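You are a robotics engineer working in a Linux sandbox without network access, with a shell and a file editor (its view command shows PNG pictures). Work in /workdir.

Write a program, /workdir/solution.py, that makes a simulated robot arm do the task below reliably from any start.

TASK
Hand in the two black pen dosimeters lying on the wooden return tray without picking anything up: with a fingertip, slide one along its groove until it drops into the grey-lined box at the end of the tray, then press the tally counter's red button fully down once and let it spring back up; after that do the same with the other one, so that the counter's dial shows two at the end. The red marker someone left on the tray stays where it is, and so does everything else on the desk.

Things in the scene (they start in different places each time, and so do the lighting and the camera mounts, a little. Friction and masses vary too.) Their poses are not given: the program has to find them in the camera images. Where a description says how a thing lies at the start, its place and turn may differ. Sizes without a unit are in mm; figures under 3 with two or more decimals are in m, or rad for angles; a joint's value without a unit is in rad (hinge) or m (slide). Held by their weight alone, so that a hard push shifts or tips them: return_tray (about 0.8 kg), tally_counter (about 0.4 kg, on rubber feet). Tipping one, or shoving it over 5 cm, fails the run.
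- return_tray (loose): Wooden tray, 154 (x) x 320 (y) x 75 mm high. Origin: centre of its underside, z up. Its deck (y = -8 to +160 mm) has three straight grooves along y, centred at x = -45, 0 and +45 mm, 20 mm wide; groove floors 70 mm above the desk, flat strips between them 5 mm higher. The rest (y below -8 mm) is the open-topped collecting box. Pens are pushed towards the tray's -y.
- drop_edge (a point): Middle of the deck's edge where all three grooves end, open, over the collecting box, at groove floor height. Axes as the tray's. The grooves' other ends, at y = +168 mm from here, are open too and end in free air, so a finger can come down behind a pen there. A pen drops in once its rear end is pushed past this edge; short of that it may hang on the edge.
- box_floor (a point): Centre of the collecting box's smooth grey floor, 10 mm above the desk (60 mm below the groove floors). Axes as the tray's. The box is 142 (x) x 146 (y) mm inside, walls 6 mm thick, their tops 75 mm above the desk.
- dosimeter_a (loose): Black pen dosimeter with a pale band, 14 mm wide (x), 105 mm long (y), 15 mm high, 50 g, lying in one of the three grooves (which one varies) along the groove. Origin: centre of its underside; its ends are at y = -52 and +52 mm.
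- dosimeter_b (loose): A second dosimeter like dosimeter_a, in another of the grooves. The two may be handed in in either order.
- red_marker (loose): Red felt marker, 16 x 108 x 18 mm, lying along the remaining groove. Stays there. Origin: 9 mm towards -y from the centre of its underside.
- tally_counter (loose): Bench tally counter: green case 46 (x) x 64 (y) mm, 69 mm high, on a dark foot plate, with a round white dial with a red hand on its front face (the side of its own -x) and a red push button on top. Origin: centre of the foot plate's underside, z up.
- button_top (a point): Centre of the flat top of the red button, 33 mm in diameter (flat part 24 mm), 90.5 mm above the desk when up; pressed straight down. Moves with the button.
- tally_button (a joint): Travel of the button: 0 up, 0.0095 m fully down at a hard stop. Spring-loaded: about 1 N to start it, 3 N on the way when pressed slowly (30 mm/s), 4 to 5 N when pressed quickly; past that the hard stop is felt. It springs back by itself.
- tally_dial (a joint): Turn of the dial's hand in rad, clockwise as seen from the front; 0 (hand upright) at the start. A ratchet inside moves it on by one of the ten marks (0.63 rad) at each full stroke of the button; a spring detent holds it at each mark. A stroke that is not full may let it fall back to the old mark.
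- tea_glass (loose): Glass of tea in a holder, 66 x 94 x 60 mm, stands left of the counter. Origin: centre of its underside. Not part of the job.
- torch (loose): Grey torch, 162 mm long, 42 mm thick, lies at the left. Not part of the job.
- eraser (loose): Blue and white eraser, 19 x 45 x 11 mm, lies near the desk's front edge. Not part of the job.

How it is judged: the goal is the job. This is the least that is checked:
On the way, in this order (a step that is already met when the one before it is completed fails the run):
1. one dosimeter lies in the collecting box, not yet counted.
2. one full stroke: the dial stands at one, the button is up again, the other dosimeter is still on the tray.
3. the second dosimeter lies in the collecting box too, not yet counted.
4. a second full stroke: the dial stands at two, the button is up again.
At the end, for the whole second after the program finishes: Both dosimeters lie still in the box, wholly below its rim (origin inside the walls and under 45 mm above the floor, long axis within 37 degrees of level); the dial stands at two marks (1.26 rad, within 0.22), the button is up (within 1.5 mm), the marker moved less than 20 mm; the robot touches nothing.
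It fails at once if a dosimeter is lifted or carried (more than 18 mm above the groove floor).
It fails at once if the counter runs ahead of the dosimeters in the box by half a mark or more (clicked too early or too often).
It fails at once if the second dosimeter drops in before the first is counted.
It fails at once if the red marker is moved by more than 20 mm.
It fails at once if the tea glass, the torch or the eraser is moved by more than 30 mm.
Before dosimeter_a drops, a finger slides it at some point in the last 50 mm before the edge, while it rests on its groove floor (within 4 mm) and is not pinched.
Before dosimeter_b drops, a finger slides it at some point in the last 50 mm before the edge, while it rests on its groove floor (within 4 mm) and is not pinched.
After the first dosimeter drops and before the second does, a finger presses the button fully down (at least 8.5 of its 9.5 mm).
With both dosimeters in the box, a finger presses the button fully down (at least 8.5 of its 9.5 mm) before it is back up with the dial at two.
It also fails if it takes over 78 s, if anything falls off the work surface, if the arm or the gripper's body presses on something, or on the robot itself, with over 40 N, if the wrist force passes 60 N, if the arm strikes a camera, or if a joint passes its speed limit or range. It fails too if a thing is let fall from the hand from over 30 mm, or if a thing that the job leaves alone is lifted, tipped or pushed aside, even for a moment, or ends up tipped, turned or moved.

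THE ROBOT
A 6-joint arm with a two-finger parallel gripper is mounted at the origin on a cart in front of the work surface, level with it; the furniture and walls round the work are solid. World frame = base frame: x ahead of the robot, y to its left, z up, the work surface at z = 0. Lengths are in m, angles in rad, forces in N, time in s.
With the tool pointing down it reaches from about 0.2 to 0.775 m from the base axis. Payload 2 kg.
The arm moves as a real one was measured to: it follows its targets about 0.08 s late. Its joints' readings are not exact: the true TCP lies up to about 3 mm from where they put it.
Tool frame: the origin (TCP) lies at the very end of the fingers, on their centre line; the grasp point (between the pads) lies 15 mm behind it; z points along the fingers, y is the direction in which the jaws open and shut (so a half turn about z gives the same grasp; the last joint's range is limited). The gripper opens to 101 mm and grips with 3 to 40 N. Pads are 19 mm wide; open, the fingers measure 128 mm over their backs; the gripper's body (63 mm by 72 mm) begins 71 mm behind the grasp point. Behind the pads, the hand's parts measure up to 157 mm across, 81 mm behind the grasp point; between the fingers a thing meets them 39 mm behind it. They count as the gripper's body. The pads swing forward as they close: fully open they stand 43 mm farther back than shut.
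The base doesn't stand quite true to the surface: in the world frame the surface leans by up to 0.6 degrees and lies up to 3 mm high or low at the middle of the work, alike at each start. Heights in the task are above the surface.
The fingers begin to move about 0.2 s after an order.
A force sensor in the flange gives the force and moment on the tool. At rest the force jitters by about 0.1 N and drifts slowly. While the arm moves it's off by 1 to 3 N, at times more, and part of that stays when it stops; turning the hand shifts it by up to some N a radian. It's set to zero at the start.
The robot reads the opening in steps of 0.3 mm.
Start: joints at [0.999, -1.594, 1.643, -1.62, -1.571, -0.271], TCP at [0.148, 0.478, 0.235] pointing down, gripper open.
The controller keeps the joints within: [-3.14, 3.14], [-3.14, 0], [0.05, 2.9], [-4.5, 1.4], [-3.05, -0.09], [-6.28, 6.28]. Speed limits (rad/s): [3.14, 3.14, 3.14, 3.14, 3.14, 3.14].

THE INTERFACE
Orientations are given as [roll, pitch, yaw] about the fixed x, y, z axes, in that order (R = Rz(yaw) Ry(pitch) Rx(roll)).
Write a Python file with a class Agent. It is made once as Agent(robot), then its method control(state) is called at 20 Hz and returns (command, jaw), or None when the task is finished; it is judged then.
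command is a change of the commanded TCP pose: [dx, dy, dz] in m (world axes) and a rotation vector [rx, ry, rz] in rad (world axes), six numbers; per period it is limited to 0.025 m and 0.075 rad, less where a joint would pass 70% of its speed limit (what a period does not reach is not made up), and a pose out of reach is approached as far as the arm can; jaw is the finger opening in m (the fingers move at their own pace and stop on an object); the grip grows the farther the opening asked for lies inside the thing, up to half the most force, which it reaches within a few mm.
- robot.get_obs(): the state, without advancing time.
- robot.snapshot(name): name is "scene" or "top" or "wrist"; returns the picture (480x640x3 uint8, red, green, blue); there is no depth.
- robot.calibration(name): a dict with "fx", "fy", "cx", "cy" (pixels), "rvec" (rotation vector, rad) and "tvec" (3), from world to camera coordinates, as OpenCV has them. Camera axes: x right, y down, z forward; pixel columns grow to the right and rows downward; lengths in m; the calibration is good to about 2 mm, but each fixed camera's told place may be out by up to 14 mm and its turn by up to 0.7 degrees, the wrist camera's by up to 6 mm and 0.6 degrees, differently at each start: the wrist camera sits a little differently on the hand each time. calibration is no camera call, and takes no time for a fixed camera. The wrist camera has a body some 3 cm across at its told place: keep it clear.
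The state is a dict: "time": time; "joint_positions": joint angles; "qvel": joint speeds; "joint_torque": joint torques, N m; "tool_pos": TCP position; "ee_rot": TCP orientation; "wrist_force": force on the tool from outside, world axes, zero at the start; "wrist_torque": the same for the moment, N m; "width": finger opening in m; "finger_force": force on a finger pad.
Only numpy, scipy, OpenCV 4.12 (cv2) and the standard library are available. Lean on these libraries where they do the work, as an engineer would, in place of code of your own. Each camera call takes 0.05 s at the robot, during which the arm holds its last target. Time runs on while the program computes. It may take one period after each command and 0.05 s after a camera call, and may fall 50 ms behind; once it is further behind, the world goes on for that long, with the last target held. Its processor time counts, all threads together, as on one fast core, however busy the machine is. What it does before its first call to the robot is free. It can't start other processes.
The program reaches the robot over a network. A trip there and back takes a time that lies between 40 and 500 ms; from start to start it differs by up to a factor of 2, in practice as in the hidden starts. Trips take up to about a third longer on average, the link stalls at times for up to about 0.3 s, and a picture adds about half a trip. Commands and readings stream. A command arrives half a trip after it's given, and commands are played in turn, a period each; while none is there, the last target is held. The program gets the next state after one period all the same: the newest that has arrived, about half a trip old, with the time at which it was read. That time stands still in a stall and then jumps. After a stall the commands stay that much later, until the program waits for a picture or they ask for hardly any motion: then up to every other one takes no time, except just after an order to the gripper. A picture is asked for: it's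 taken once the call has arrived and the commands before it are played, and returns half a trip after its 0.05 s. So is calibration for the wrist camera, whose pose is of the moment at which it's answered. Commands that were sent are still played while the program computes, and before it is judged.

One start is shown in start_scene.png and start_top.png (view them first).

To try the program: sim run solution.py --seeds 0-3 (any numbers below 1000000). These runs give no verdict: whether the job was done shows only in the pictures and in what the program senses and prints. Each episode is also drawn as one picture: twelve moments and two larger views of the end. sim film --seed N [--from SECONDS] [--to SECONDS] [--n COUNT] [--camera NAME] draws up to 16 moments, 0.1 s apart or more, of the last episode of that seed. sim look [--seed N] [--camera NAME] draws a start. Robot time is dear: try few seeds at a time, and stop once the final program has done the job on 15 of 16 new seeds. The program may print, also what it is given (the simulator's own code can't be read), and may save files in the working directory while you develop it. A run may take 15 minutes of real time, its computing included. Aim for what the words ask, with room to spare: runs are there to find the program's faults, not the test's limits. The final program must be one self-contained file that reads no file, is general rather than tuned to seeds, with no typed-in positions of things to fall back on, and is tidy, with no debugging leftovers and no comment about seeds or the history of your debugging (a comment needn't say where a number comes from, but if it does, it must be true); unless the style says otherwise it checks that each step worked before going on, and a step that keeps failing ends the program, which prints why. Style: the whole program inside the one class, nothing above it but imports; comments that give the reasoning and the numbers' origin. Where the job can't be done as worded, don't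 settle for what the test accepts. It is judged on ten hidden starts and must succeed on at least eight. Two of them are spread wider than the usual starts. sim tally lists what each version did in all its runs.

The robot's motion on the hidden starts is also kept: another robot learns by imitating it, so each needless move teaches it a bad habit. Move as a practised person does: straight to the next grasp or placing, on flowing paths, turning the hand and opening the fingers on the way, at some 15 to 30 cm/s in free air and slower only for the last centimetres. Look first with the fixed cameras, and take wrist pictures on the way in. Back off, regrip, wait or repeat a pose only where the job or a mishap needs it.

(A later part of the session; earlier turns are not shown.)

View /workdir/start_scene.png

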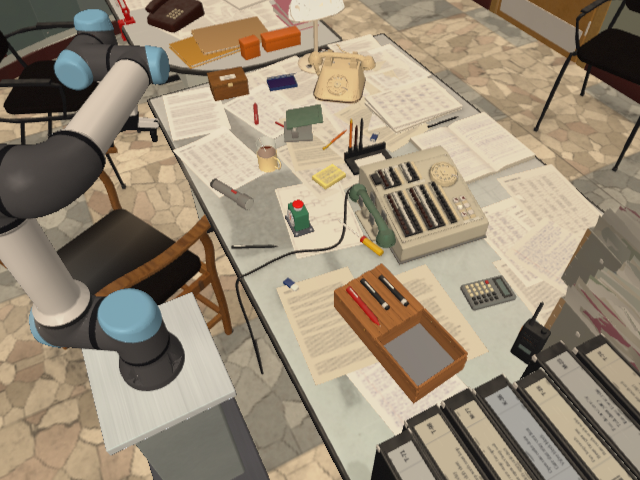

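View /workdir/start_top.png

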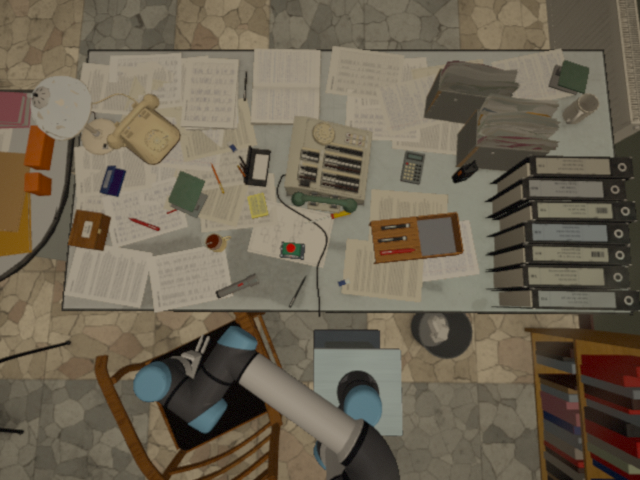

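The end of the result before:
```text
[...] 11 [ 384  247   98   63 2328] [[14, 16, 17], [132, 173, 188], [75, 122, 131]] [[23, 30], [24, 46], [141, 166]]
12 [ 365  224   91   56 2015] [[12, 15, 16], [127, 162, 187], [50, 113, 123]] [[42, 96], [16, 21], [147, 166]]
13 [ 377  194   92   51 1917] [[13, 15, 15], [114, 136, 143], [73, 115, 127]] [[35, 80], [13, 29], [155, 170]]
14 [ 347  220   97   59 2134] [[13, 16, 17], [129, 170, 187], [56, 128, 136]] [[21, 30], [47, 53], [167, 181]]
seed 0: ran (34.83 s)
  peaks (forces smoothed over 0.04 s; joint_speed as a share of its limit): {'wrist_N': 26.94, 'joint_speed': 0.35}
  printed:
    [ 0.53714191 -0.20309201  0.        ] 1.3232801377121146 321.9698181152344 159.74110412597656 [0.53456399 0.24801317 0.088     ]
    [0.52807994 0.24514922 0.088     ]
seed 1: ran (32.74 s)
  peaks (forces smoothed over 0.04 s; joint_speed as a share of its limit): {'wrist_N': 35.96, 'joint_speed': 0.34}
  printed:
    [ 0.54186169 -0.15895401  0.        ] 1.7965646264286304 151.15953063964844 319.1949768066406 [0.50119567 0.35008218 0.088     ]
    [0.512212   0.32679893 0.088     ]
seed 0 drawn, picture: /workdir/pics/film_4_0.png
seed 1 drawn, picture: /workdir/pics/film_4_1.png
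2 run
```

```bash
cd /workdir; cat > dev/c.py <<'E'
import pickle,numpy as np,cv2
np.set_printoptions(precision=2,suppress=True,linewidth=150)
for i in (0,1):
    log,pics=pickle.load(open(f'dev/p1_{i}.pkl','rb'))
    w=[p[1][...,::-1] for p in pics if p[0]=='wrist']
    while len(w)%3:w.append(w[0]*0)
    cv2.imwrite(f'dev/w{i}.png',np.vstack([np.hstack(w[j:j+3]) for j in range(0,len(w),3)]))
    for k,(st,p,tag) in enumerate(log):
        if tag and k%2==0: print(i,tag,'%.2f'%st['time'],'%.2f'%(p[2]*1e3),st['tool_pos']*1e3,st['wrist_force'],st['width'])
E
python3 dev/c.py
```

View /workdir/dev/w0.png

View /workdir/pics/film_4_0.png

```text
0 deck 14.88 84.00 [ 561.44 -146.19   90.96] [1.73 1.75 0.59] -0.0
0 deck 14.98 84.00 [ 562.86 -146.49   86.51] [ 3.19  6.11 30.21] 0.0
0 deck 15.08 84.00 [ 563.36 -146.46   86.49] [ 3.16  5.73 27.78] 0.0
0 deck 15.19 84.00 [ 563.37 -146.45   86.51] [ 3.01  5.68 27.09] 0.0
0 deck 15.29 84.00 [ 563.36 -146.46   86.51] [ 3.26  5.63 27.19] 0.0
0 deck 15.38 84.00 [ 563.36 -146.46   86.51] [ 3.25  5.66 27.19] 0.0
0 deck 15.48 83.60 [ 563.37 -146.45   86.51] [ 3.15  5.7  27.03] 0.0
0 deck 15.53 83.20 [ 563.36 -146.46   86.51] [ 3.14  5.77 26.96] 0.0
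0 deck 15.68 82.80 [ 563.55 -146.47   86.38] [ 3.36  6.52 29.77] 0.0
0 deck 15.79 82.60 [ 563.75 -146.48   86.23] [ 4.04  7.   32.3 ] 0.0
0 deck 15.88 82.60 [ 563.94 -146.49   86.11] [ 4.36  7.32 34.19] 0.0
0 deck 15.98 82.60 [ 564.15 -146.49   86.  ] [ 4.86  7.76 35.4 ] 0.0
0 deck 16.09 82.60 [ 564.18 -146.49   86.  ] [ 4.73  7.6  35.19] 0.0
0 deck 16.19 82.60 [ 564.18 -146.5    86.01] [ 5.01  7.55 35.37] 0.0
0 btn 23.43 99.00 [518.64 337.23 113.21] [0.9  7.17 0.26] -0.0
0 btn 23.52 99.00 [513.48 329.12 102.12] [ 0.45  5.83 -1.36] -0.0
0 btn 23.62 99.00 [512.18 326.84  99.1 ] [0.71 6.13 0.41] -0.0
0 btn 23.73 99.00 [512.21 326.78  99.  ] [0.8  6.64 0.19] -0.0
0 btn 23.82 99.00 [512.21 326.79  99.  ] [1.24 6.37 0.36] -0.0
0 btn 23.93 99.00 [512.21 326.8   99.  ] [0.81 6.51 0.15] -0.0
0 btn 24.03 98.75 [512.21 326.8   99.  ] [1.1  6.47 0.34] -0.0
0 btn 24.13 98.25 [512.21 326.8   99.  ] [0.92 6.47 0.43] -0.0
0 btn 24.23 97.75 [512.23 326.81  98.75] [0.75 6.59 0.43] -0.0
0 btn 24.32 97.25 [512.21 326.8   98.29] [0.82 6.69 0.63] -0.0
0 btn 24.43 96.75 [512.21 326.8   97.79] [0.77 6.49 0.18] -0.0
0 btn 24.53 96.25 [512.21 326.8   97.25] [0.57 6.7  0.23] -0.0
0 btn 24.63 95.75 [512.21 326.8   96.75] [0.87 6.62 0.31] -0.0
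0 btn 24.73 95.25 [512.21 326.8   96.29] [0.83 6.79 0.63] -0.0
0 btn 24.83 94.75 [512.21 326.8   95.75] [0.52 6.59 0.36] -0.0
0 btn 24.93 94.25 [512.21 326.8   95.25] [0.79 6.54 0.38] -0.0
0 btn 25.02 93.75 [512.21 326.8   94.83] [0.95 6.22 0.42] -0.0
0 btn 25.12 93.25 [512.21 326.8   94.29] [0.85 6.51 0.41] -0.0
0 btn 25.23 92.75 [512.21 326.8   93.79] [0.6  6.48 0.67] -0.0
0 btn 25.32 92.25 [512.21 326.8   93.29] [1.16 6.5  0.7 ] -0.0
0 btn 25.43 91.75 [512.21 326.8   92.79] [0.44 6.63 0.69] -0.0
0 btn 25.53 91.25 [512.23 326.8   92.3 ] [0.74 6.28 1.  ] 0.0
0 btn 25.62 90.75 [512.23 326.8   91.86] [0.55 6.09 1.19] 0.0
0 btn 25.73 90.25 [512.26 326.82  91.43] [0.27 6.17 2.83] 0.0
0 btn 25.82 89.75 [512.25 326.81  90.95] [0.09 6.13 2.77] 0.0
0 btn 25.93 89.25 [512.25 326.81  90.41] [0.   6.47 2.76] 0.0
0 btn 26.03 88.75 [512.25 326.81  89.91] [0.09 5.75 2.72] 0.0
0 btn 26.13 88.25 [512.25 326.81  89.41] [-0.35  5.73  2.07] 0.0
0 btn 26.23 87.75 [512.25 326.81  88.91] [0.22 5.75 2.24] 0.0
0 btn 26.32 87.25 [512.25 326.81  88.45] [0.4  6.11 2.5 ] 0.0
0 btn 26.43 86.75 [512.25 326.81  87.96] [-0.15  5.71  2.43] 0.0
0 btn 26.53 86.25 [512.25 326.81  87.41] [-0.41  5.37  2.24] 0.0
0 btn 26.63 85.75 [512.25 326.81  86.92] [-0.29  5.81  2.62] 0.0
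0 btn 26.73 85.25 [512.25 326.81  86.42] [-0.37  5.57  2.98] 0.0
0 btn 26.80 84.75 [512.26 326.81  86.1 ] [-0.49  5.32  3.24] 0.0
0 btn 26.80 84.25 [512.26 326.81  86.1 ] [-0.49  5.32  3.24] 0.0
0 btn 27.02 83.75 [512.26 326.81  85.42] [-0.24  5.68  2.87] 0.0
0 btn 27.13 83.25 [512.26 326.81  85.03] [-0.17  5.28  3.13] 0.0
0 btn 27.23 82.75 [512.27 326.8   84.58] [-0.28  5.31  2.98] 0.0
0 btn 27.33 82.25 [512.27 326.81  84.05] [-0.42  5.41  3.24] 0.0
0 btn 27.43 81.75 [512.26 326.81  83.55] [-0.67  5.69  3.33] 0.0
0 btn 27.52 81.25 [512.27 326.81  83.11] [-0.97  5.44  3.58] 0.0
0 btn 27.63 81.00 [512.36 326.85  82.86] [-2.8   4.78  9.95] 0.0
0 btn 27.72 81.00 [512.43 326.88  82.73] [-4.16  4.21 13.79] 0.0
0 btn 27.83 81.00 [512.53 326.93  82.53] [-5.87  3.38 19.3 ] 0.0
0 btn 27.93 81.00 [512.58 326.95  82.47] [-6.56  3.19 20.77] 0.0
0 btn 28.02 81.00 [512.58 326.95  82.49] [-6.65  3.17 20.45] 0.0
0 btn 28.12 81.60 [512.58 326.94  82.48] [-6.66  2.94 20.45] 0.0
0 btn 28.51 82.80 [512.58 326.94  82.5 ] [-6.32  3.   20.23] 0.0
0 btn 28.60 84.00 [512.41 326.88  82.82] [-3.47  4.04 10.6 ] 0.0
0 btn 28.70 85.20 [512.24 326.8   83.29] [-0.64  5.48  2.73] 0.0
0 btn 28.81 86.40 [512.24 326.8   84.29] [-0.19  5.39  2.92] 0.0
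0 btn 28.91 87.60 [512.23 326.8   85.38] [-0.35  5.75  2.24] 0.0
0 btn 28.99 88.80 [512.23 326.8   86.36] [-0.15  6.04  2.17] 0.0
0 btn 29.11 90.00 [512.22 326.8   87.73] [0.23 6.3  1.32] 0.0
0 btn 29.21 91.20 [512.21 326.8   88.92] [-0.01  6.21  1.03] 0.0
0 btn 29.30 92.40 [512.21 326.79  89.99] [-0.46  6.14  0.88] 0.0
0 btn 29.40 93.60 [512.2  326.8   91.17] [-0.29  6.34  0.52] 0.0
0 btn 29.51 94.80 [512.2  326.8   92.45] [0.26 6.39 0.62] 0.0
0 btn 29.61 96.00 [512.21 326.8   93.61] [ 0.98  6.25 -0.08] -0.0
0 btn 29.71 97.20 [512.21 326.8   94.8 ] [ 0.99  6.17 -0.06] -0.0
0 btn 29.80 98.40 [512.21 326.8   95.9 ] [ 0.34  6.02 -0.62] -0.0
0 btn 29.91 99.00 [512.21 326.8   97.2 ] [ 0.8   6.11 -0.49] -0.0
0 btn 30.01 99.00 [512.21 326.8   98.4 ] [0.75 6.46 0.08] -0.0
0 btn 30.09 99.00 [512.24 326.81  98.97] [0.15 6.16 0.04] -0.0
0 btn 30.19 99.00 [512.22 326.8   99.02] [ 0.11  6.08 -0.13] -0.0
0 btn 30.31 99.00 [512.21 326.8   99.  ] [ 0.05  6.2  -0.03] -0.0
1 deck 15.18 84.00 [ 560.41 -200.71   92.76] [-0.41  0.67  0.12] -0.0
1 deck 15.28 84.00 [ 560.19 -200.58   85.05] [-0.28  0.11 -0.9 ] -0.0
1 deck 15.37 84.00 [ 560.31 -200.66   83.89] [-0.51  0.2  -0.11] -0.0
1 deck 15.47 84.00 [ 560.41 -200.72   83.96] [-0.48 -0.    0.02] -0.0
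1 deck 15.57 84.00 [ 560.43 -200.72   83.99] [-0.49  0.06  0.05] -0.0
1 deck 15.68 84.00 [ 560.43 -200.72   84.  ] [-0.34 -0.09  0.22] -0.0
1 deck 15.78 83.80 [ 560.43 -200.73   84.  ] [-0.62  0.02 -0.18] -0.0
1 deck 15.87 83.40 [ 560.43 -200.72   83.99] [-0.57  0.16  0.11] -0.0
1 deck 15.97 83.00 [ 560.44 -200.73   83.76] [-0.33  0.33 -0.03] -0.0
1 deck 16.07 82.60 [ 560.43 -200.72   83.33] [-0.47  0.23  0.33] -0.0
1 deck 16.17 82.20 [ 560.43 -200.72   82.97] [-0.47  0.22  0.16] -0.0
1 deck 16.27 81.80 [ 560.43 -200.72   82.53] [-0.49  0.21  0.45] -0.0
1 deck 16.37 81.40 [ 560.44 -200.72   82.17] [-0.81 -0.01  0.54] -0.0
1 deck 16.40 81.00 [ 560.43 -200.72   82.03] [-1.08  0.01  0.31] -0.0
1 deck 16.56 80.60 [ 560.42 -200.72   81.44] [-0.49  0.2   0.15] -0.0
1 deck 16.67 80.20 [ 560.44 -200.73   81.07] [-0.51  0.53  0.26] -0.0
1 deck 16.77 79.80 [ 560.43 -200.73   80.64] [-0.57  0.44  0.12] -0.0
1 deck 16.87 79.40 [ 560.44 -200.72   80.27] [-0.29  0.39  0.08] -0.0
1 deck 16.98 79.00 [ 560.43 -200.72   79.83] [-0.52 -0.02  0.13] -0.0
1 deck 17.07 78.60 [ 560.43 -200.72   79.43] [-0.35  0.42  0.46] -0.0
1 deck 17.17 78.20 [ 560.43 -200.73   79.07] [-0.48  0.13  0.57] -0.0
1 deck 17.27 77.80 [ 560.43 -200.72   78.63] [-0.28  0.15  0.2 ] -0.0
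1 deck 17.37 77.40 [ 560.43 -200.72   78.27] [-0.46 -0.08  0.14] -0.0
1 deck 17.48 77.20 [ 560.48 -200.75   77.99] [-2.31  1.16  5.15] 0.0
1 deck 17.57 77.20 [ 560.51 -200.76   77.91] [-4.75  1.95 10.3 ] 0.0
1 deck 17.67 77.20 [ 560.59 -200.8    77.91] [-4.46  1.65 10.56] 0.0
1 deck 17.77 77.20 [ 560.59 -200.8    77.91] [-4.58  1.76 10.26] 0.0
1 deck 17.87 77.20 [ 560.59 -200.81   77.92] [-4.4   1.65 10.36] 0.0
1 btn 25.50 99.00 [531.87 244.65 103.45] [-7.72 -5.24 -1.04] -0.0
1 btn 25.59 99.00 [528.12 245.13  99.25] [-6.81 -5.71 -0.23] -0.0
1 btn 25.68 99.00 [528.02 245.17  99.01] [-6.9  -5.44  0.09] -0.0
1 btn 25.78 99.00 [528.07 245.16  99.  ] [-6.62 -5.35  0.56] -0.0
1 btn 25.78 99.00 [528.07 245.16  99.  ] [-6.62 -5.35  0.56] -0.0
1 btn 25.98 99.00 [528.08 245.16  99.  ] [-6.84 -5.46  0.67] -0.0
1 btn 26.10 98.50 [528.08 245.15  99.  ] [-6.95 -5.66  0.68] -0.0
1 btn 26.19 98.00 [528.1  245.15  98.89] [-7.18 -5.56  0.27] -0.0
1 btn 26.30 97.50 [528.08 245.15  98.38] [-6.96 -5.53 -0.2 ] -0.0
1 btn 26.38 97.00 [528.08 245.15  97.96] [-7.52 -6.05 -0.  ] -0.0
1 btn 26.50 96.50 [528.08 245.15  97.38] [-7.49 -5.75  0.56] -0.0
1 btn 26.59 96.00 [528.08 245.15  96.92] [-7.66 -6.05  0.4 ] -0.0
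1 btn 26.69 95.50 [528.08 245.15  96.42] [-7.41 -5.55  0.15] -0.0
1 btn 26.79 95.00 [528.08 245.15  95.92] [-7.46 -5.82 -0.08] -0.0
1 btn 26.90 94.50 [528.08 245.15  95.37] [-7.57 -6.17  0.21] -0.0
1 btn 26.92 94.00 [528.08 245.15  95.29] [-7.32 -5.88  0.07] -0.0
1 btn 26.92 93.50 [528.08 245.15  95.29] [-7.32 -5.88  0.07] -0.0
1 btn 27.19 93.00 [528.07 245.15  94.49] [-7.26 -5.68  0.24] -0.0
1 btn 27.29 92.50 [528.09 245.15  94.21] [-6.79 -5.57 -0.17] -0.0
1 btn 27.39 92.00 [528.08 245.16  93.71] [-7.02 -5.45 -0.22] -0.0
1 btn 27.50 91.50 [528.08 245.15  93.17] [-6.92 -5.2   0.39] -0.0
1 btn 27.58 91.00 [528.08 245.15  92.75] [-7.05 -5.35  0.52] -0.0
1 btn 27.69 90.50 [528.09 245.15  92.26] [-7.43 -5.49  0.85] 0.0
1 btn 27.80 90.00 [528.1  245.15  91.73] [-7.86 -5.65  2.  ] 0.0
1 btn 27.89 89.50 [528.12 245.15  91.35] [-8.25 -5.75  2.65] 0.0
1 btn 27.99 89.00 [528.12 245.15  90.86] [-8.42 -5.78  2.45] 0.0
1 btn 28.09 88.50 [528.12 245.15  90.36] [-8.   -5.68  2.35] 0.0
1 btn 28.19 88.00 [528.12 245.15  89.85] [-8.41 -5.86  2.53] 0.0
1 btn 28.28 87.50 [528.12 245.15  89.39] [-8.5  -5.65  2.54] 0.0
1 btn 28.40 87.00 [528.12 245.14  88.81] [-7.96 -5.74  2.73] 0.0
1 btn 28.42 86.50 [528.12 245.15  88.73] [-8.32 -5.6   2.92] 0.0
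1 btn 28.42 86.00 [528.12 245.15  88.73] [-8.32 -5.6   2.92] 0.0
1 btn 28.70 85.50 [528.12 245.15  87.32] [-7.56 -5.64  2.58] 0.0
1 btn 28.80 85.00 [528.12 245.15  87.  ] [-7.67 -5.54  2.66] 0.0
1 btn 28.89 84.50 [528.12 245.15  86.57] [-7.88 -5.75  2.74] 0.0
1 btn 29.00 84.00 [528.12 245.15  86.03] [-7.7  -5.87  3.11] 0.0
1 btn 29.10 83.50 [528.12 245.15  85.55] [-8.19 -6.    3.16] 0.0
1 btn 29.20 83.00 [528.12 245.15  85.05] [-8.21 -6.33  3.29] 0.0
1 btn 29.29 82.50 [528.13 245.14  84.6 ] [-8.2  -6.34  3.01] 0.0
1 btn 29.40 82.00 [528.13 245.14  84.07] [-8.42 -6.18  3.34] 0.0
1 btn 29.50 81.50 [528.13 245.14  83.59] [-8.45 -5.69  3.57] 0.0
1 btn 29.60 81.00 [528.13 245.14  83.09] [-9.01 -6.09  5.01] 0.0
1 btn 29.70 80.75 [528.24 245.16  82.91] [-10.89  -6.85  10.32] 0.0
1 btn 29.80 80.75 [528.32 245.17  82.74] [-13.18  -7.22  15.86] 0.0
1 btn 29.88 80.75 [528.4  245.18  82.6 ] [-14.57  -7.68  19.83] 0.0
1 btn 29.99 80.75 [528.5  245.19  82.43] [-16.5   -8.01  24.98] 0.0
1 btn 30.09 80.75 [528.53 245.2   82.43] [-16.6   -8.5   25.25] 0.0
1 btn 30.15 81.35 [528.52 245.2   82.42] [-16.81  -8.62  25.33] 0.0
1 btn 30.64 82.55 [528.51 245.19  82.46] [-16.31  -8.28  24.1 ] 0.0
1 btn 30.74 83.75 [528.32 245.16  82.85] [-12.92  -6.74  12.64] 0.0
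1 btn 30.85 84.95 [528.11 245.14  83.28] [-8.33 -5.75  3.56] 0.0
1 btn 30.94 86.15 [528.1  245.14  84.18] [-9.03 -6.34  3.62] 0.0
1 btn 31.05 87.35 [528.1  245.14  85.42] [-8.44 -5.89  2.24] 0.0
1 btn 31.15 88.55 [528.09 245.14  86.52] [-8.05 -5.99  2.37] 0.0
1 btn 31.24 89.75 [528.08 245.14  87.57] [-7.76 -5.54  1.3 ] 0.0
1 btn 31.34 90.95 [528.08 245.15  88.76] [-8.12 -5.95  1.52] 0.0
1 btn 31.44 92.15 [528.07 245.14  89.93] [-7.83 -5.83  1.22] 0.0
1 btn 31.55 93.35 [528.07 245.15  91.21] [-7.9  -5.76  0.97] 0.0
1 btn 31.63 94.55 [528.07 245.15  92.2 ] [-7.89 -5.53  0.75] 0.0
1 btn 31.75 95.75 [528.08 245.15  93.56] [-7.43 -5.15 -0.19] -0.0
1 btn 31.82 96.95 [528.07 245.15  94.35] [-6.89 -5.44  0.01] -0.0
1 btn 31.82 98.15 [528.07 245.15  94.35] [-6.89 -5.44  0.01] -0.0
1 btn 32.04 98.75 [528.13 245.16  96.36] [-6.79 -5.2  -0.48] -0.0
1 btn 32.14 98.75 [528.04 245.14  96.87] [-7.28 -5.54 -0.09] -0.0
1 btn 32.24 98.75 [528.07 245.15  98.04] [-7.3  -5.31 -0.67] -0.0
1 btn 32.34 98.75 [528.12 245.17  98.74] [-7.19 -5.37 -0.3 ] -0.0
1 btn 32.44 98.75 [528.08 245.15  98.76] [-7.27 -5.26 -0.3 ] -0.0
```

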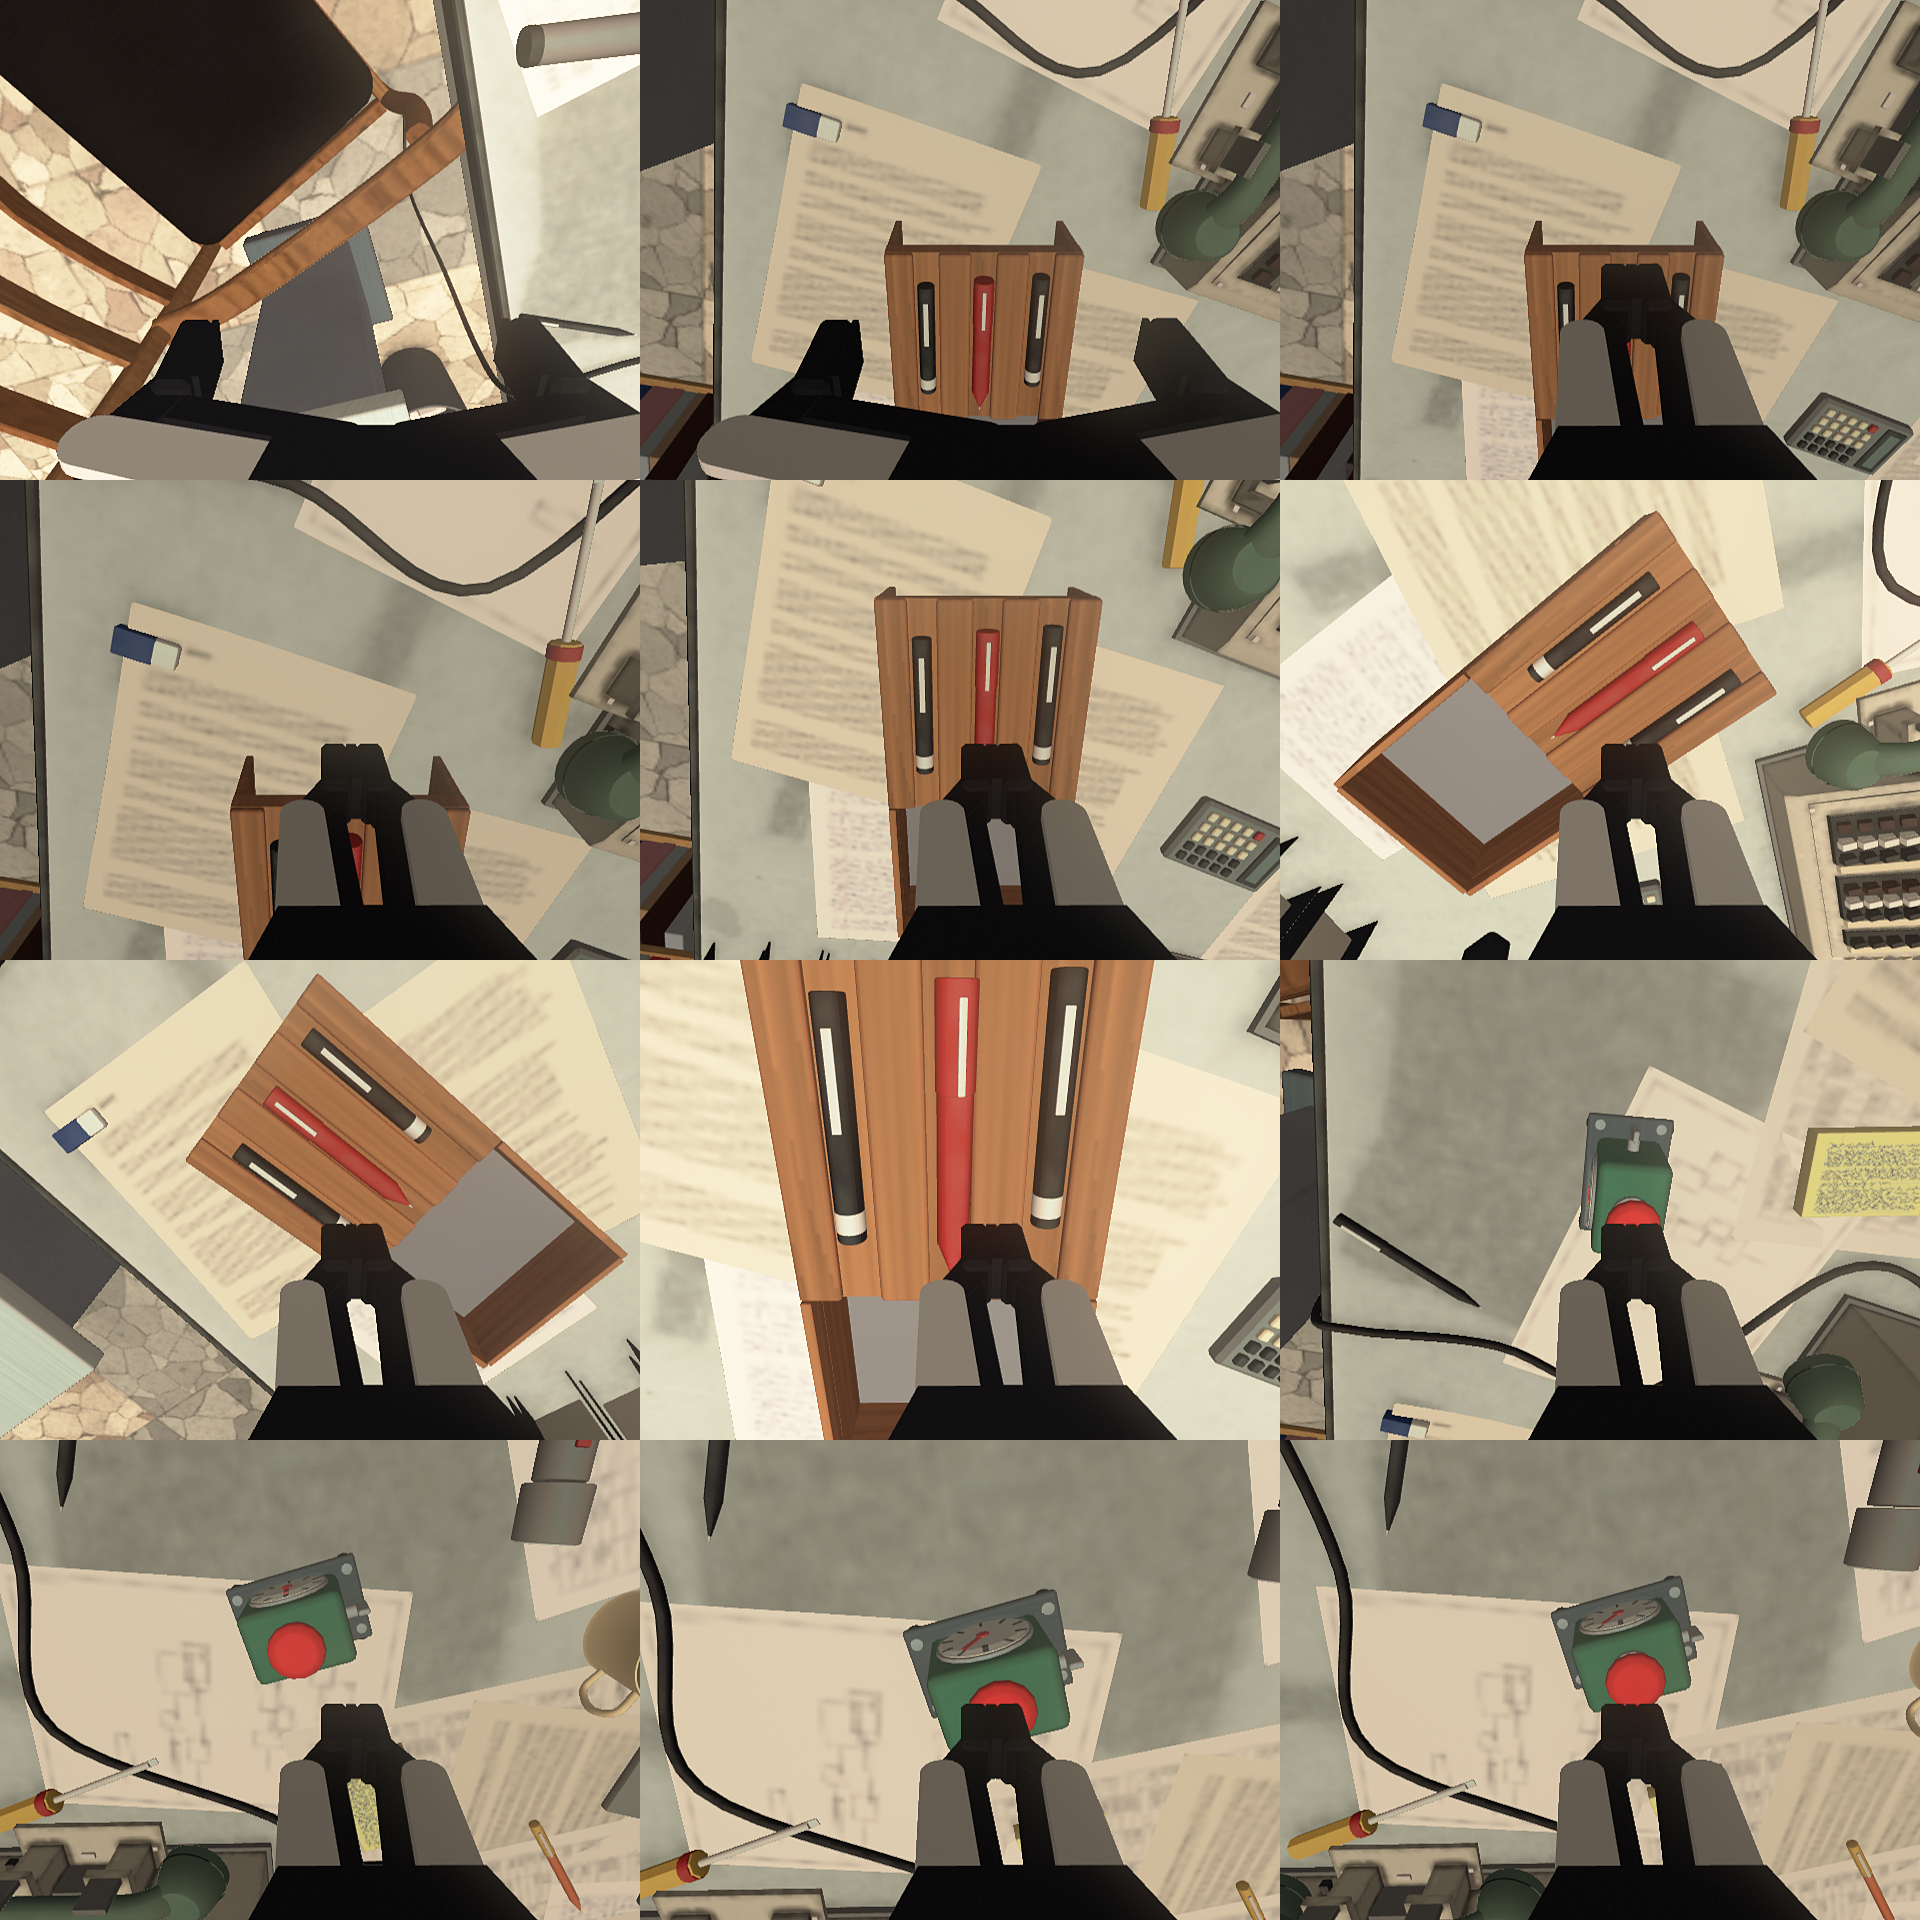

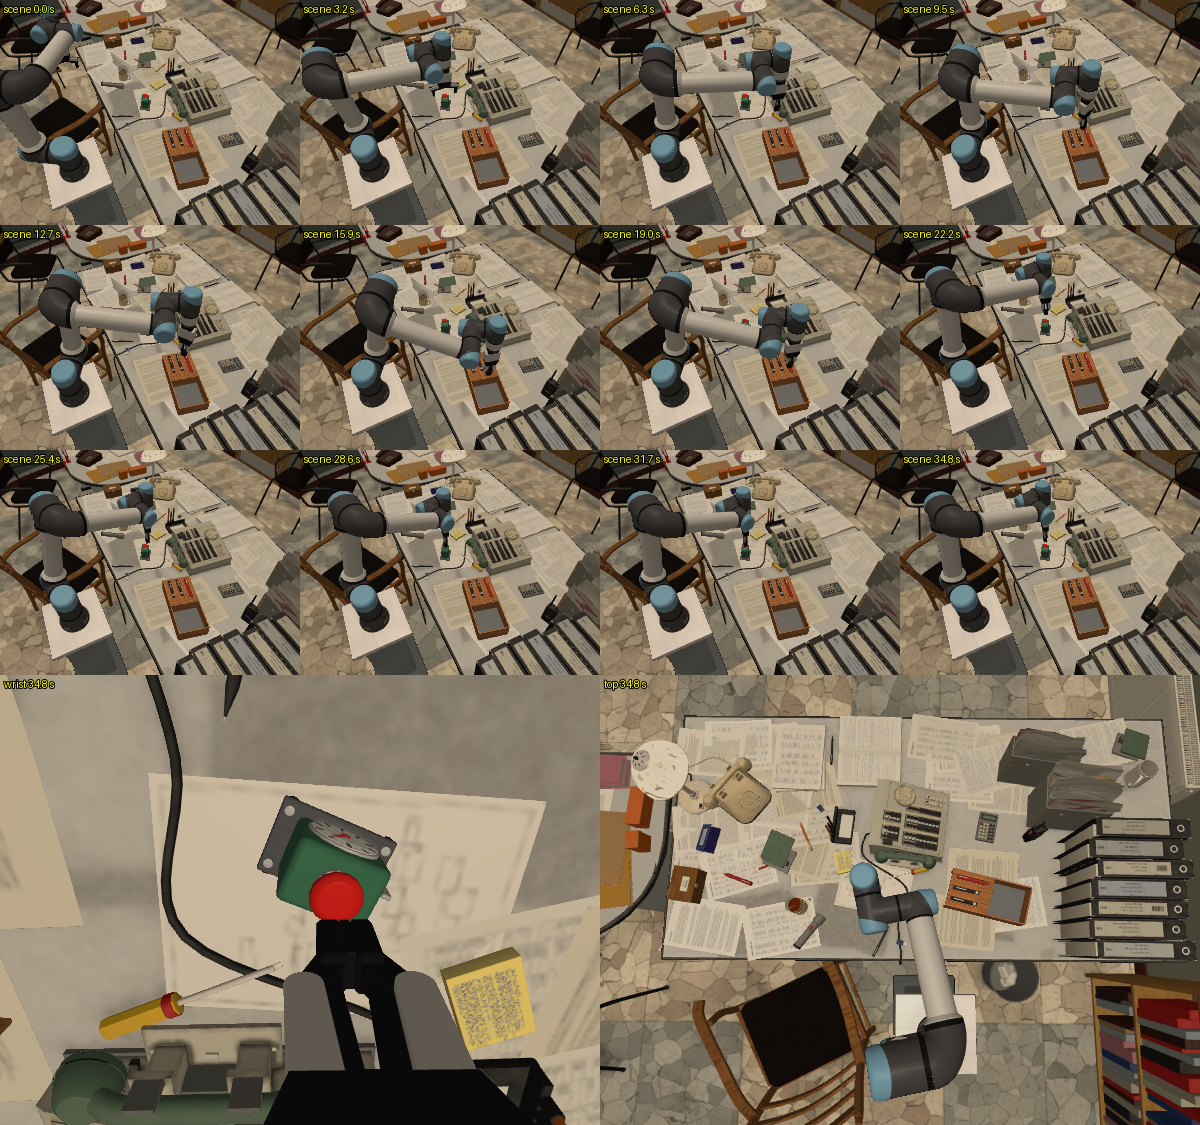

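```bash
cd /workdir; mkdir -p dev/lw; for s in $(seq 0 47); do f=$(sim look --seed $s --camera wrist | sed 's/picture: //'); mv $f dev/lw/$s.png; done
python3 -c "
import cv2,numpy as np
a=cv2.imread('dev/lw/0.png');b=cv2.imread('dev/wrist0.png');c=cv2.imread('dev/wrist1.png');print(np.abs(a.astype(int)-b).mean(),np.abs(a.astype(int)-c).mean())
g=lambda im:(255*(im/255.)**0.55).astype(np.uint8)
cv2.imwrite('dev/z.png',np.vstack([cv2.resize(g(cv2.imread(f'dev/lw/{i}.png'))[300:],None,fx=2.5,fy=2.5,interpolation=cv2.INTER_CUBIC) for i in (0,3,6)]))
cv2.imwrite('dev/m.png',np.vstack([np.hstack([cv2.imread(f'dev/lw/{i+j}.png')[290:] for j in range(3)]) for i in range(0,18,3)]))
"
```

View /workdir/dev/z.png

View /workdir/dev/m.png

```text
0.6613509114583334 18.584928385416667
```

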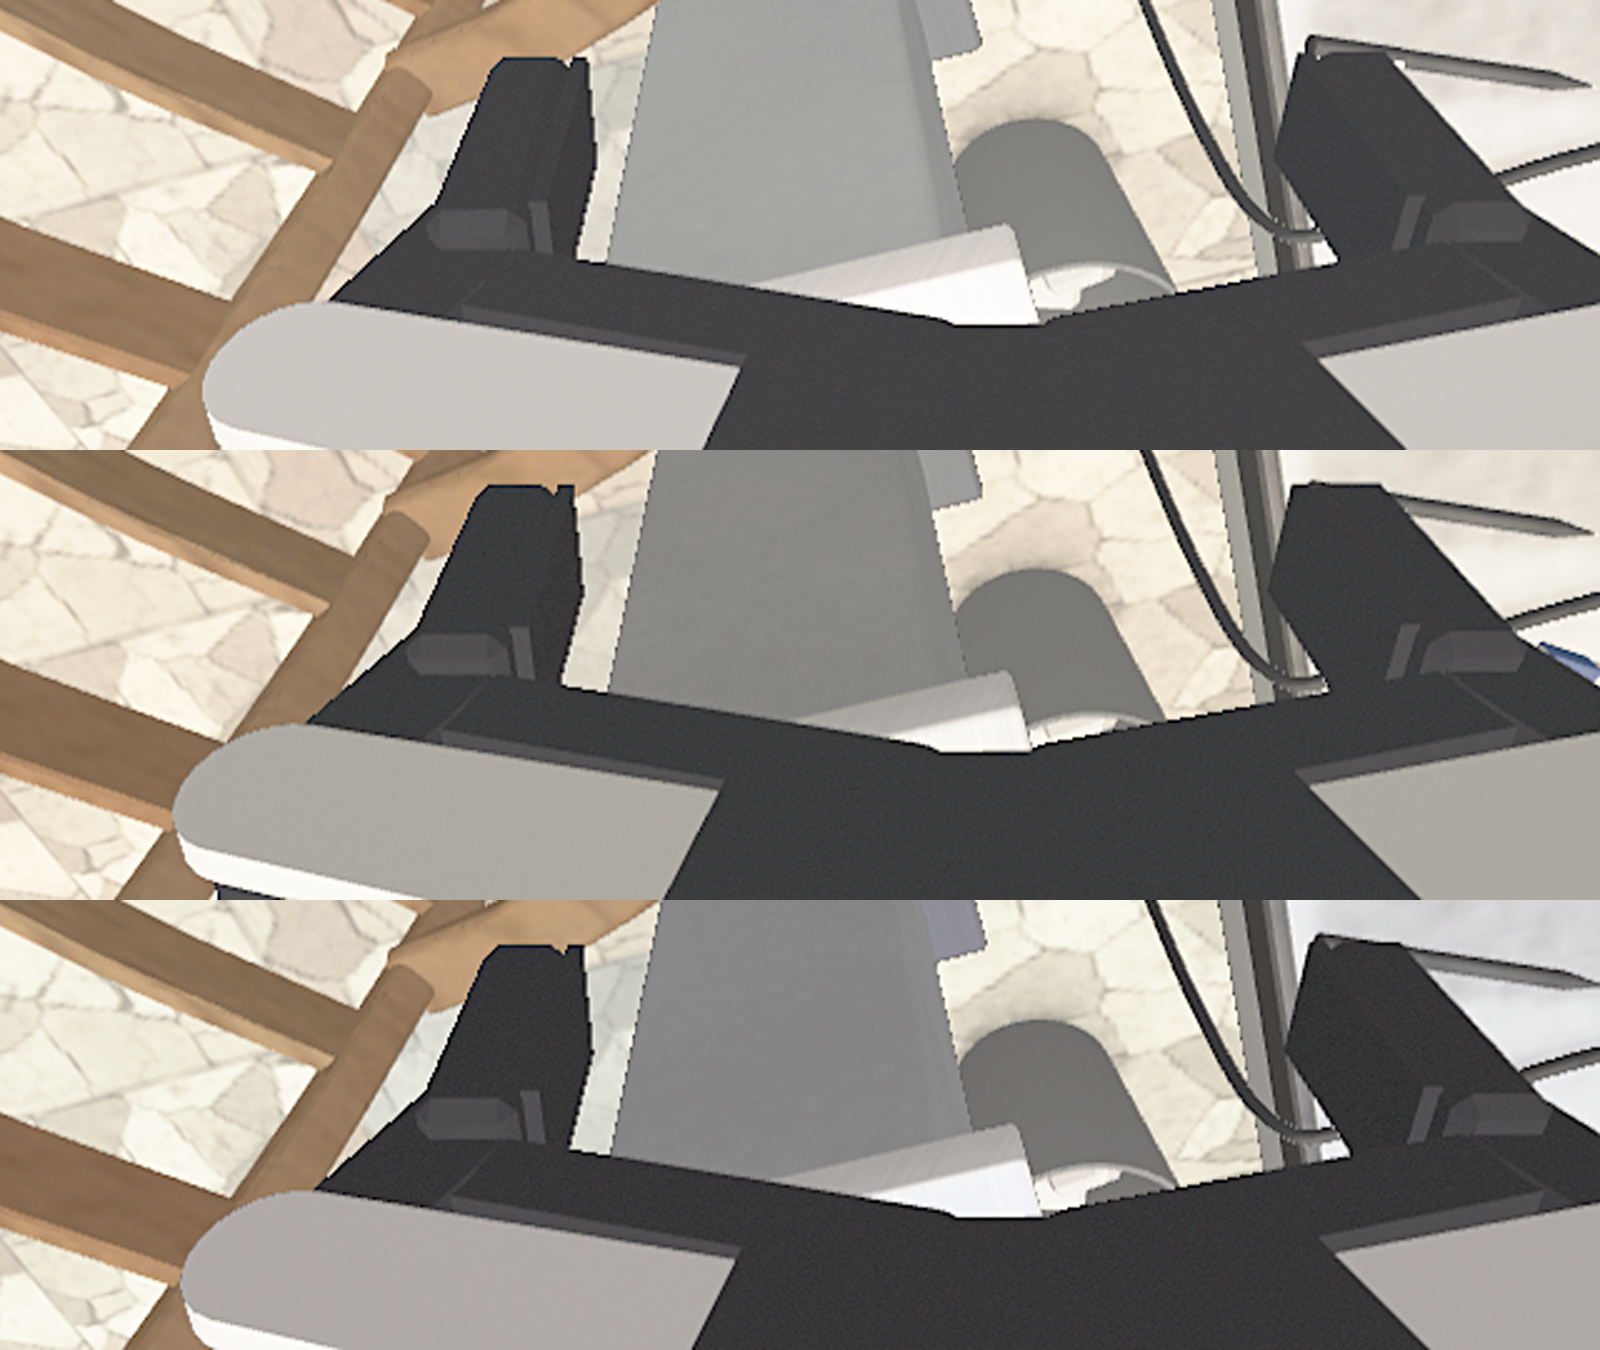

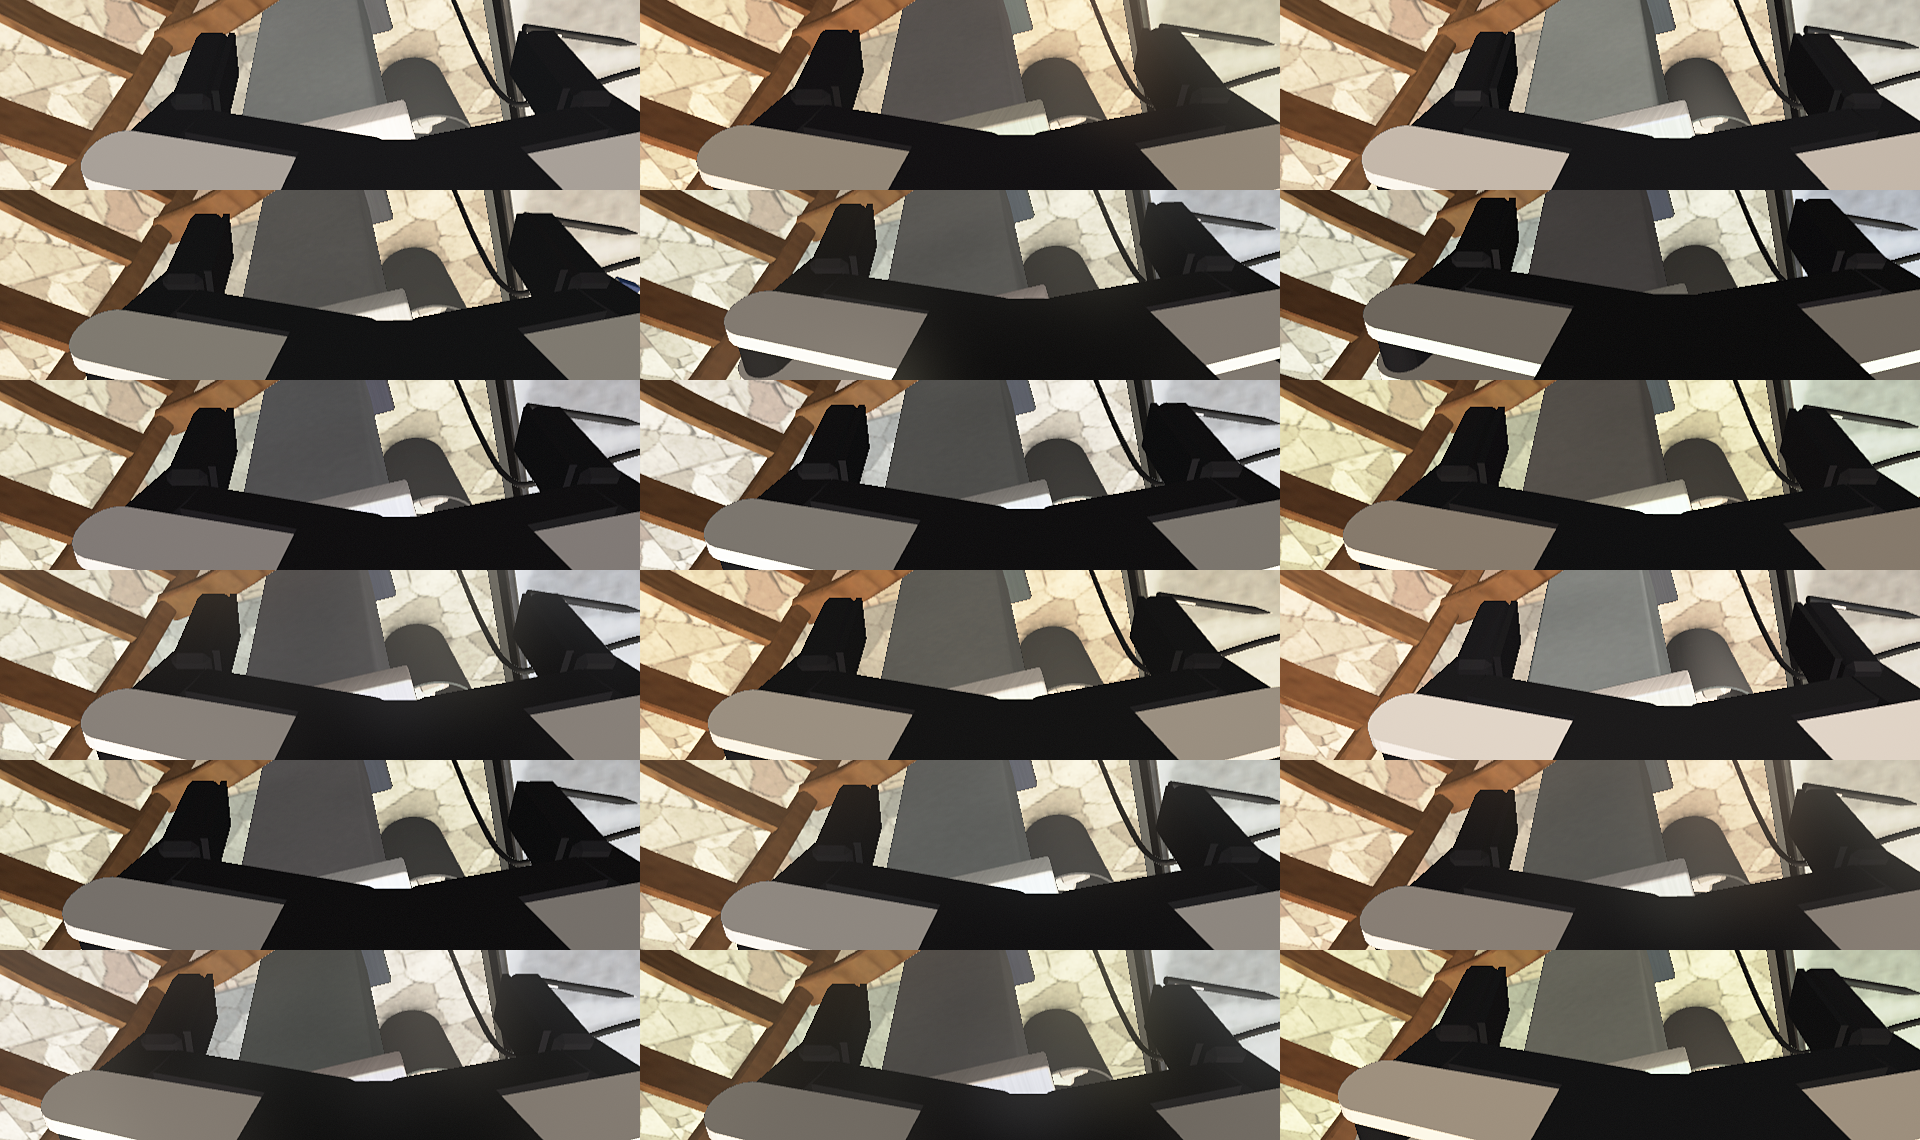

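```bash
cd /workdir; cat > dev/hand.py <<'E'
import pickle,numpy as np,cv2
from scipy.spatial.transform import Rotation as R
from scipy.optimize import least_squares
from scipy.ndimage import map_coordinates
from scipy.sparse import lil_matrix
np.set_printoptions(precision=2,suppress=True,linewidth=150)
d=pickle.load(open('dev/p0_0.pkl','rb'));st=d['st'];c=d['wrist'][1]
Rt=R.from_euler('xyz',st['ee_rot']).as_matrix();Rc=R.from_rotvec(c['rvec']).as_matrix()
o=Rt.T@(-Rc.T@c['tvec']-st['tool_pos'])*1e3;A=Rt.T@Rc.T
f=c['fx'];pp=np.array([c['cx'],c['cy']])
def proj(P,m):
    q=(P-o-m[:3])@(R.from_rotvec(np.radians(m[3:])).as_matrix()@A);return q[...,:2]/q[...,2:]*f+pp
def bk(u,v,x):
    dd=A@np.r_[((u+.5)/2.5-.5-pp[0])/f,((v+.5)/2.5+299.5-pp[1])/f,1];return o+dd*(x-o[0])/dd[0]
# left side, ordered so that the dark side is on the right hand when walking a->b in the image
segs=[((508,58,9.5),(552,58,9.5)),((442,195,9.5),(488,80,9.5)),((589,70,8),(595,150,-8)),((594,172,-9.5),(579,250,-9.5)),
((600,264,-5),(920,316,-5)),((730,366,12),(350,305,12)),((712,432,12),(738,376,12))]
S=np.array([[bk(*a),bk(*b)] for a,b in segs]);print(S.reshape(-1,6))
def full(S): return np.concatenate([S,S[:,::-1]*[1,-1,1]])
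t=np.linspace(0,1,10)
def pts(S,m):
    F=full(S);P=F[:,None,0]+(F[:,None,1]-F[:,None,0])*t[None,:,None]
    u=proj(P,m);e=u[:,-1]-u[:,0];n=np.c_[e[:,1],-e[:,0]];n/=np.linalg.norm(n,axis=1)[:,None]
    return u.reshape(-1,2),np.repeat(n,len(t),0)
def search(g,u,n,r):
    s=np.arange(-r-1,r+1.01,.5);q=u[:,None]+n[:,None]*s[None,:,None]
    p=map_coordinates(g,[q[...,1],q[...,0]],order=1,mode='nearest');gr=p[:,4:]-p[:,:-4]
    k=gr.argmax(1);w=np.maximum(gr-gr.max(1)[:,None]*.5,0)*(np.abs(np.arange(gr.shape[1])-k[:,None])<=3)
    off=(w*s[2:-2]).sum(1)/(w.sum(1)+1e-9)
    return u+n*off[:,None],gr.max(1)>0.25
G=[np.log(cv2.cvtColor(cv2.imread(f'dev/lw/{i}.png'),cv2.COLOR_BGR2GRAY)+20.) for i in range(48)]
pr=np.array([3,3,3,.25,.25,.25]);M=np.zeros((48,6));S0=S.copy()
for i,g in enumerate(G):
    best=-1e9
    for a in np.arange(-8,8.1,.7):
      for b in np.arange(-8,8.1,.7):
        m=np.array([a,b,0,0,0,0]);u,n=pts(S,m)
        sc=(map_coordinates(g,(u+4*n).T[::-1],order=1,mode='nearest')-map_coordinates(g,(u-4*n).T[::-1],order=1,mode='nearest')).clip(0,1).sum()
        if sc>best:best=sc;M[i]=m
for r in (12,8,5,3,2,2):
    O=[]
    for i,g in enumerate(G):
        u,n=pts(S,M[i]);O.append(search(g,u,n,r))
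    def res(x):
        S=x[:42].reshape(7,2,3);M=x[42:].reshape(-1,6);out=[]
        for m,(q,ok) in zip(M,O):
            u,n=pts(S,m);e=((q-u)*n).sum(1)*ok/0.4;out+= [np.sign(e)*np.sqrt(2*np.log1p(e*e/2)),m/pr]
        anchor=np.r_[S[0,:,0]-9.5,S[3,:,0]+9.5,S[2,:,1]+50.4,S[3,:,1]+50.4,S[0,0,2]-S[0,1,2],S[2,0,2]-S[2,1,2],S[0,0,2]-S[2,1,2]]/0.3
        return np.concatenate(out+[(S-S0).ravel()/5,anchor])
    N=146;sp=lil_matrix((48*N+53,42+288));sp[:,:42]=1
    for i in range(48):sp[i*N:(i+1)*N,42+6*i:48+6*i]=1
    from scipy.optimize._numdiff import approx_derivative,group_columns
    gc=group_columns(sp)
    x=least_squares(res,np.r_[S.ravel(),M.ravel()],jac=lambda x:approx_derivative(res,x,sparsity=(sp,gc),method='2-point').toarray(),max_nfev=10);S=x.x[:42].reshape(7,2,3);M=x.x[42:].reshape(-1,6);print(r,x.cost)
print(S.reshape(-1,6));print(M[:12],M.mean(0),M.std(0),np.linalg.norm(M[:,:3],axis=1).max())
E=[]
for m,(q,ok) in zip(M,O):
    u,n=pts(S,m);E.append(np.where(ok,((q-u)*n).sum(1),np.nan).reshape(14,10))
print(np.nanmedian(np.abs(E),axis=(0,2)),np.nanmedian(E,axis=(0,2)))
pickle.dump((S,M),open('dev/hand.pkl','wb'))
E
time python3 dev/hand.py
```

```text
[[   9.5   -60.17  -49.76    9.5   -54.1   -49.75]
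 [   9.5   -61.25  -76.89    9.5   -61.62  -54.83]
 [   8.    -49.    -50.44   -8.    -49.81  -47.75]
 [  -9.5   -49.57  -50.75   -9.5   -49.01  -65.9 ]
 [  -5.    -44.81  -72.84   -5.     -6.07  -80.84]
 [  12.    -26.82 -102.31   12.    -64.54  -95.23]
 [  12.    -28.03 -109.1    12.    -26.03 -103.39]]
12 4470.26717841415
8 3934.6514254390004
5 2129.909353989479
3 1466.9440247039724
2 1286.1190166460835
2 1573.6419090061113
[[   9.43  -58.44  -44.2     9.47  -58.2   -44.27]
 [   8.55  -63.93  -76.89    8.44  -63.91  -54.84]
 [   8.32  -50.46  -44.26   -6.61  -50.52  -44.09]
 [  -9.51  -50.51  -50.53   -9.27  -50.48  -64.57]
 [   5.85  -45.81  -78.9     5.59   -7.12  -87.15]
 [  10.47  -26.03  -97.88   10.64  -63.69  -90.46]
 [  14.3   -29.5  -108.56   14.29  -27.42 -102.88]]
[[ 1.92 -1.29  1.42 -0.53  0.12  0.18]
 [ 1.15  5.36  0.45 -0.22  0.13  0.21]
 [ 3.76  0.92 -0.75  0.25 -0.   -0.13]
 [-1.87  0.61  1.59 -0.3   0.17  0.  ]
 [-1.38  1.43 -5.53 -0.22  0.08  0.34]
 [-4.4  -0.15 -3.73  0.06 -0.05 -0.16]
 [-1.62 -0.62  3.42 -0.22  0.2   0.16]
 [-1.53  3.75  0.25  0.    0.37  0.41]
 [ 0.32  3.88  0.71  0.28  0.1  -0.13]
 [-0.33 -0.66  1.39  0.08 -0.31  0.11]
 [ 3.18  4.7  -2.99 -0.37 -0.02  0.17]
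 [ 4.06  0.89 -2.06  0.45  0.08  0.12]] [-0.41  1.8  -0.15 -0.03 -0.01  0.04] [2.75 2.17 2.51 0.27 0.25 0.22] 7.739013538590853
[0.08 0.14 0.21 0.15 0.1  0.09 0.05 0.14 0.11 0.13 0.14 0.2  0.09 0.06] [-0.02  0.01 -0.03 -0.01  0.02 -0.   -0.   -0.01 -0.01  0.01  0.01 -0.01  0.   -0.  ]

real	0m23.844s
user	1m5.342s
sys	0m0.606s
```

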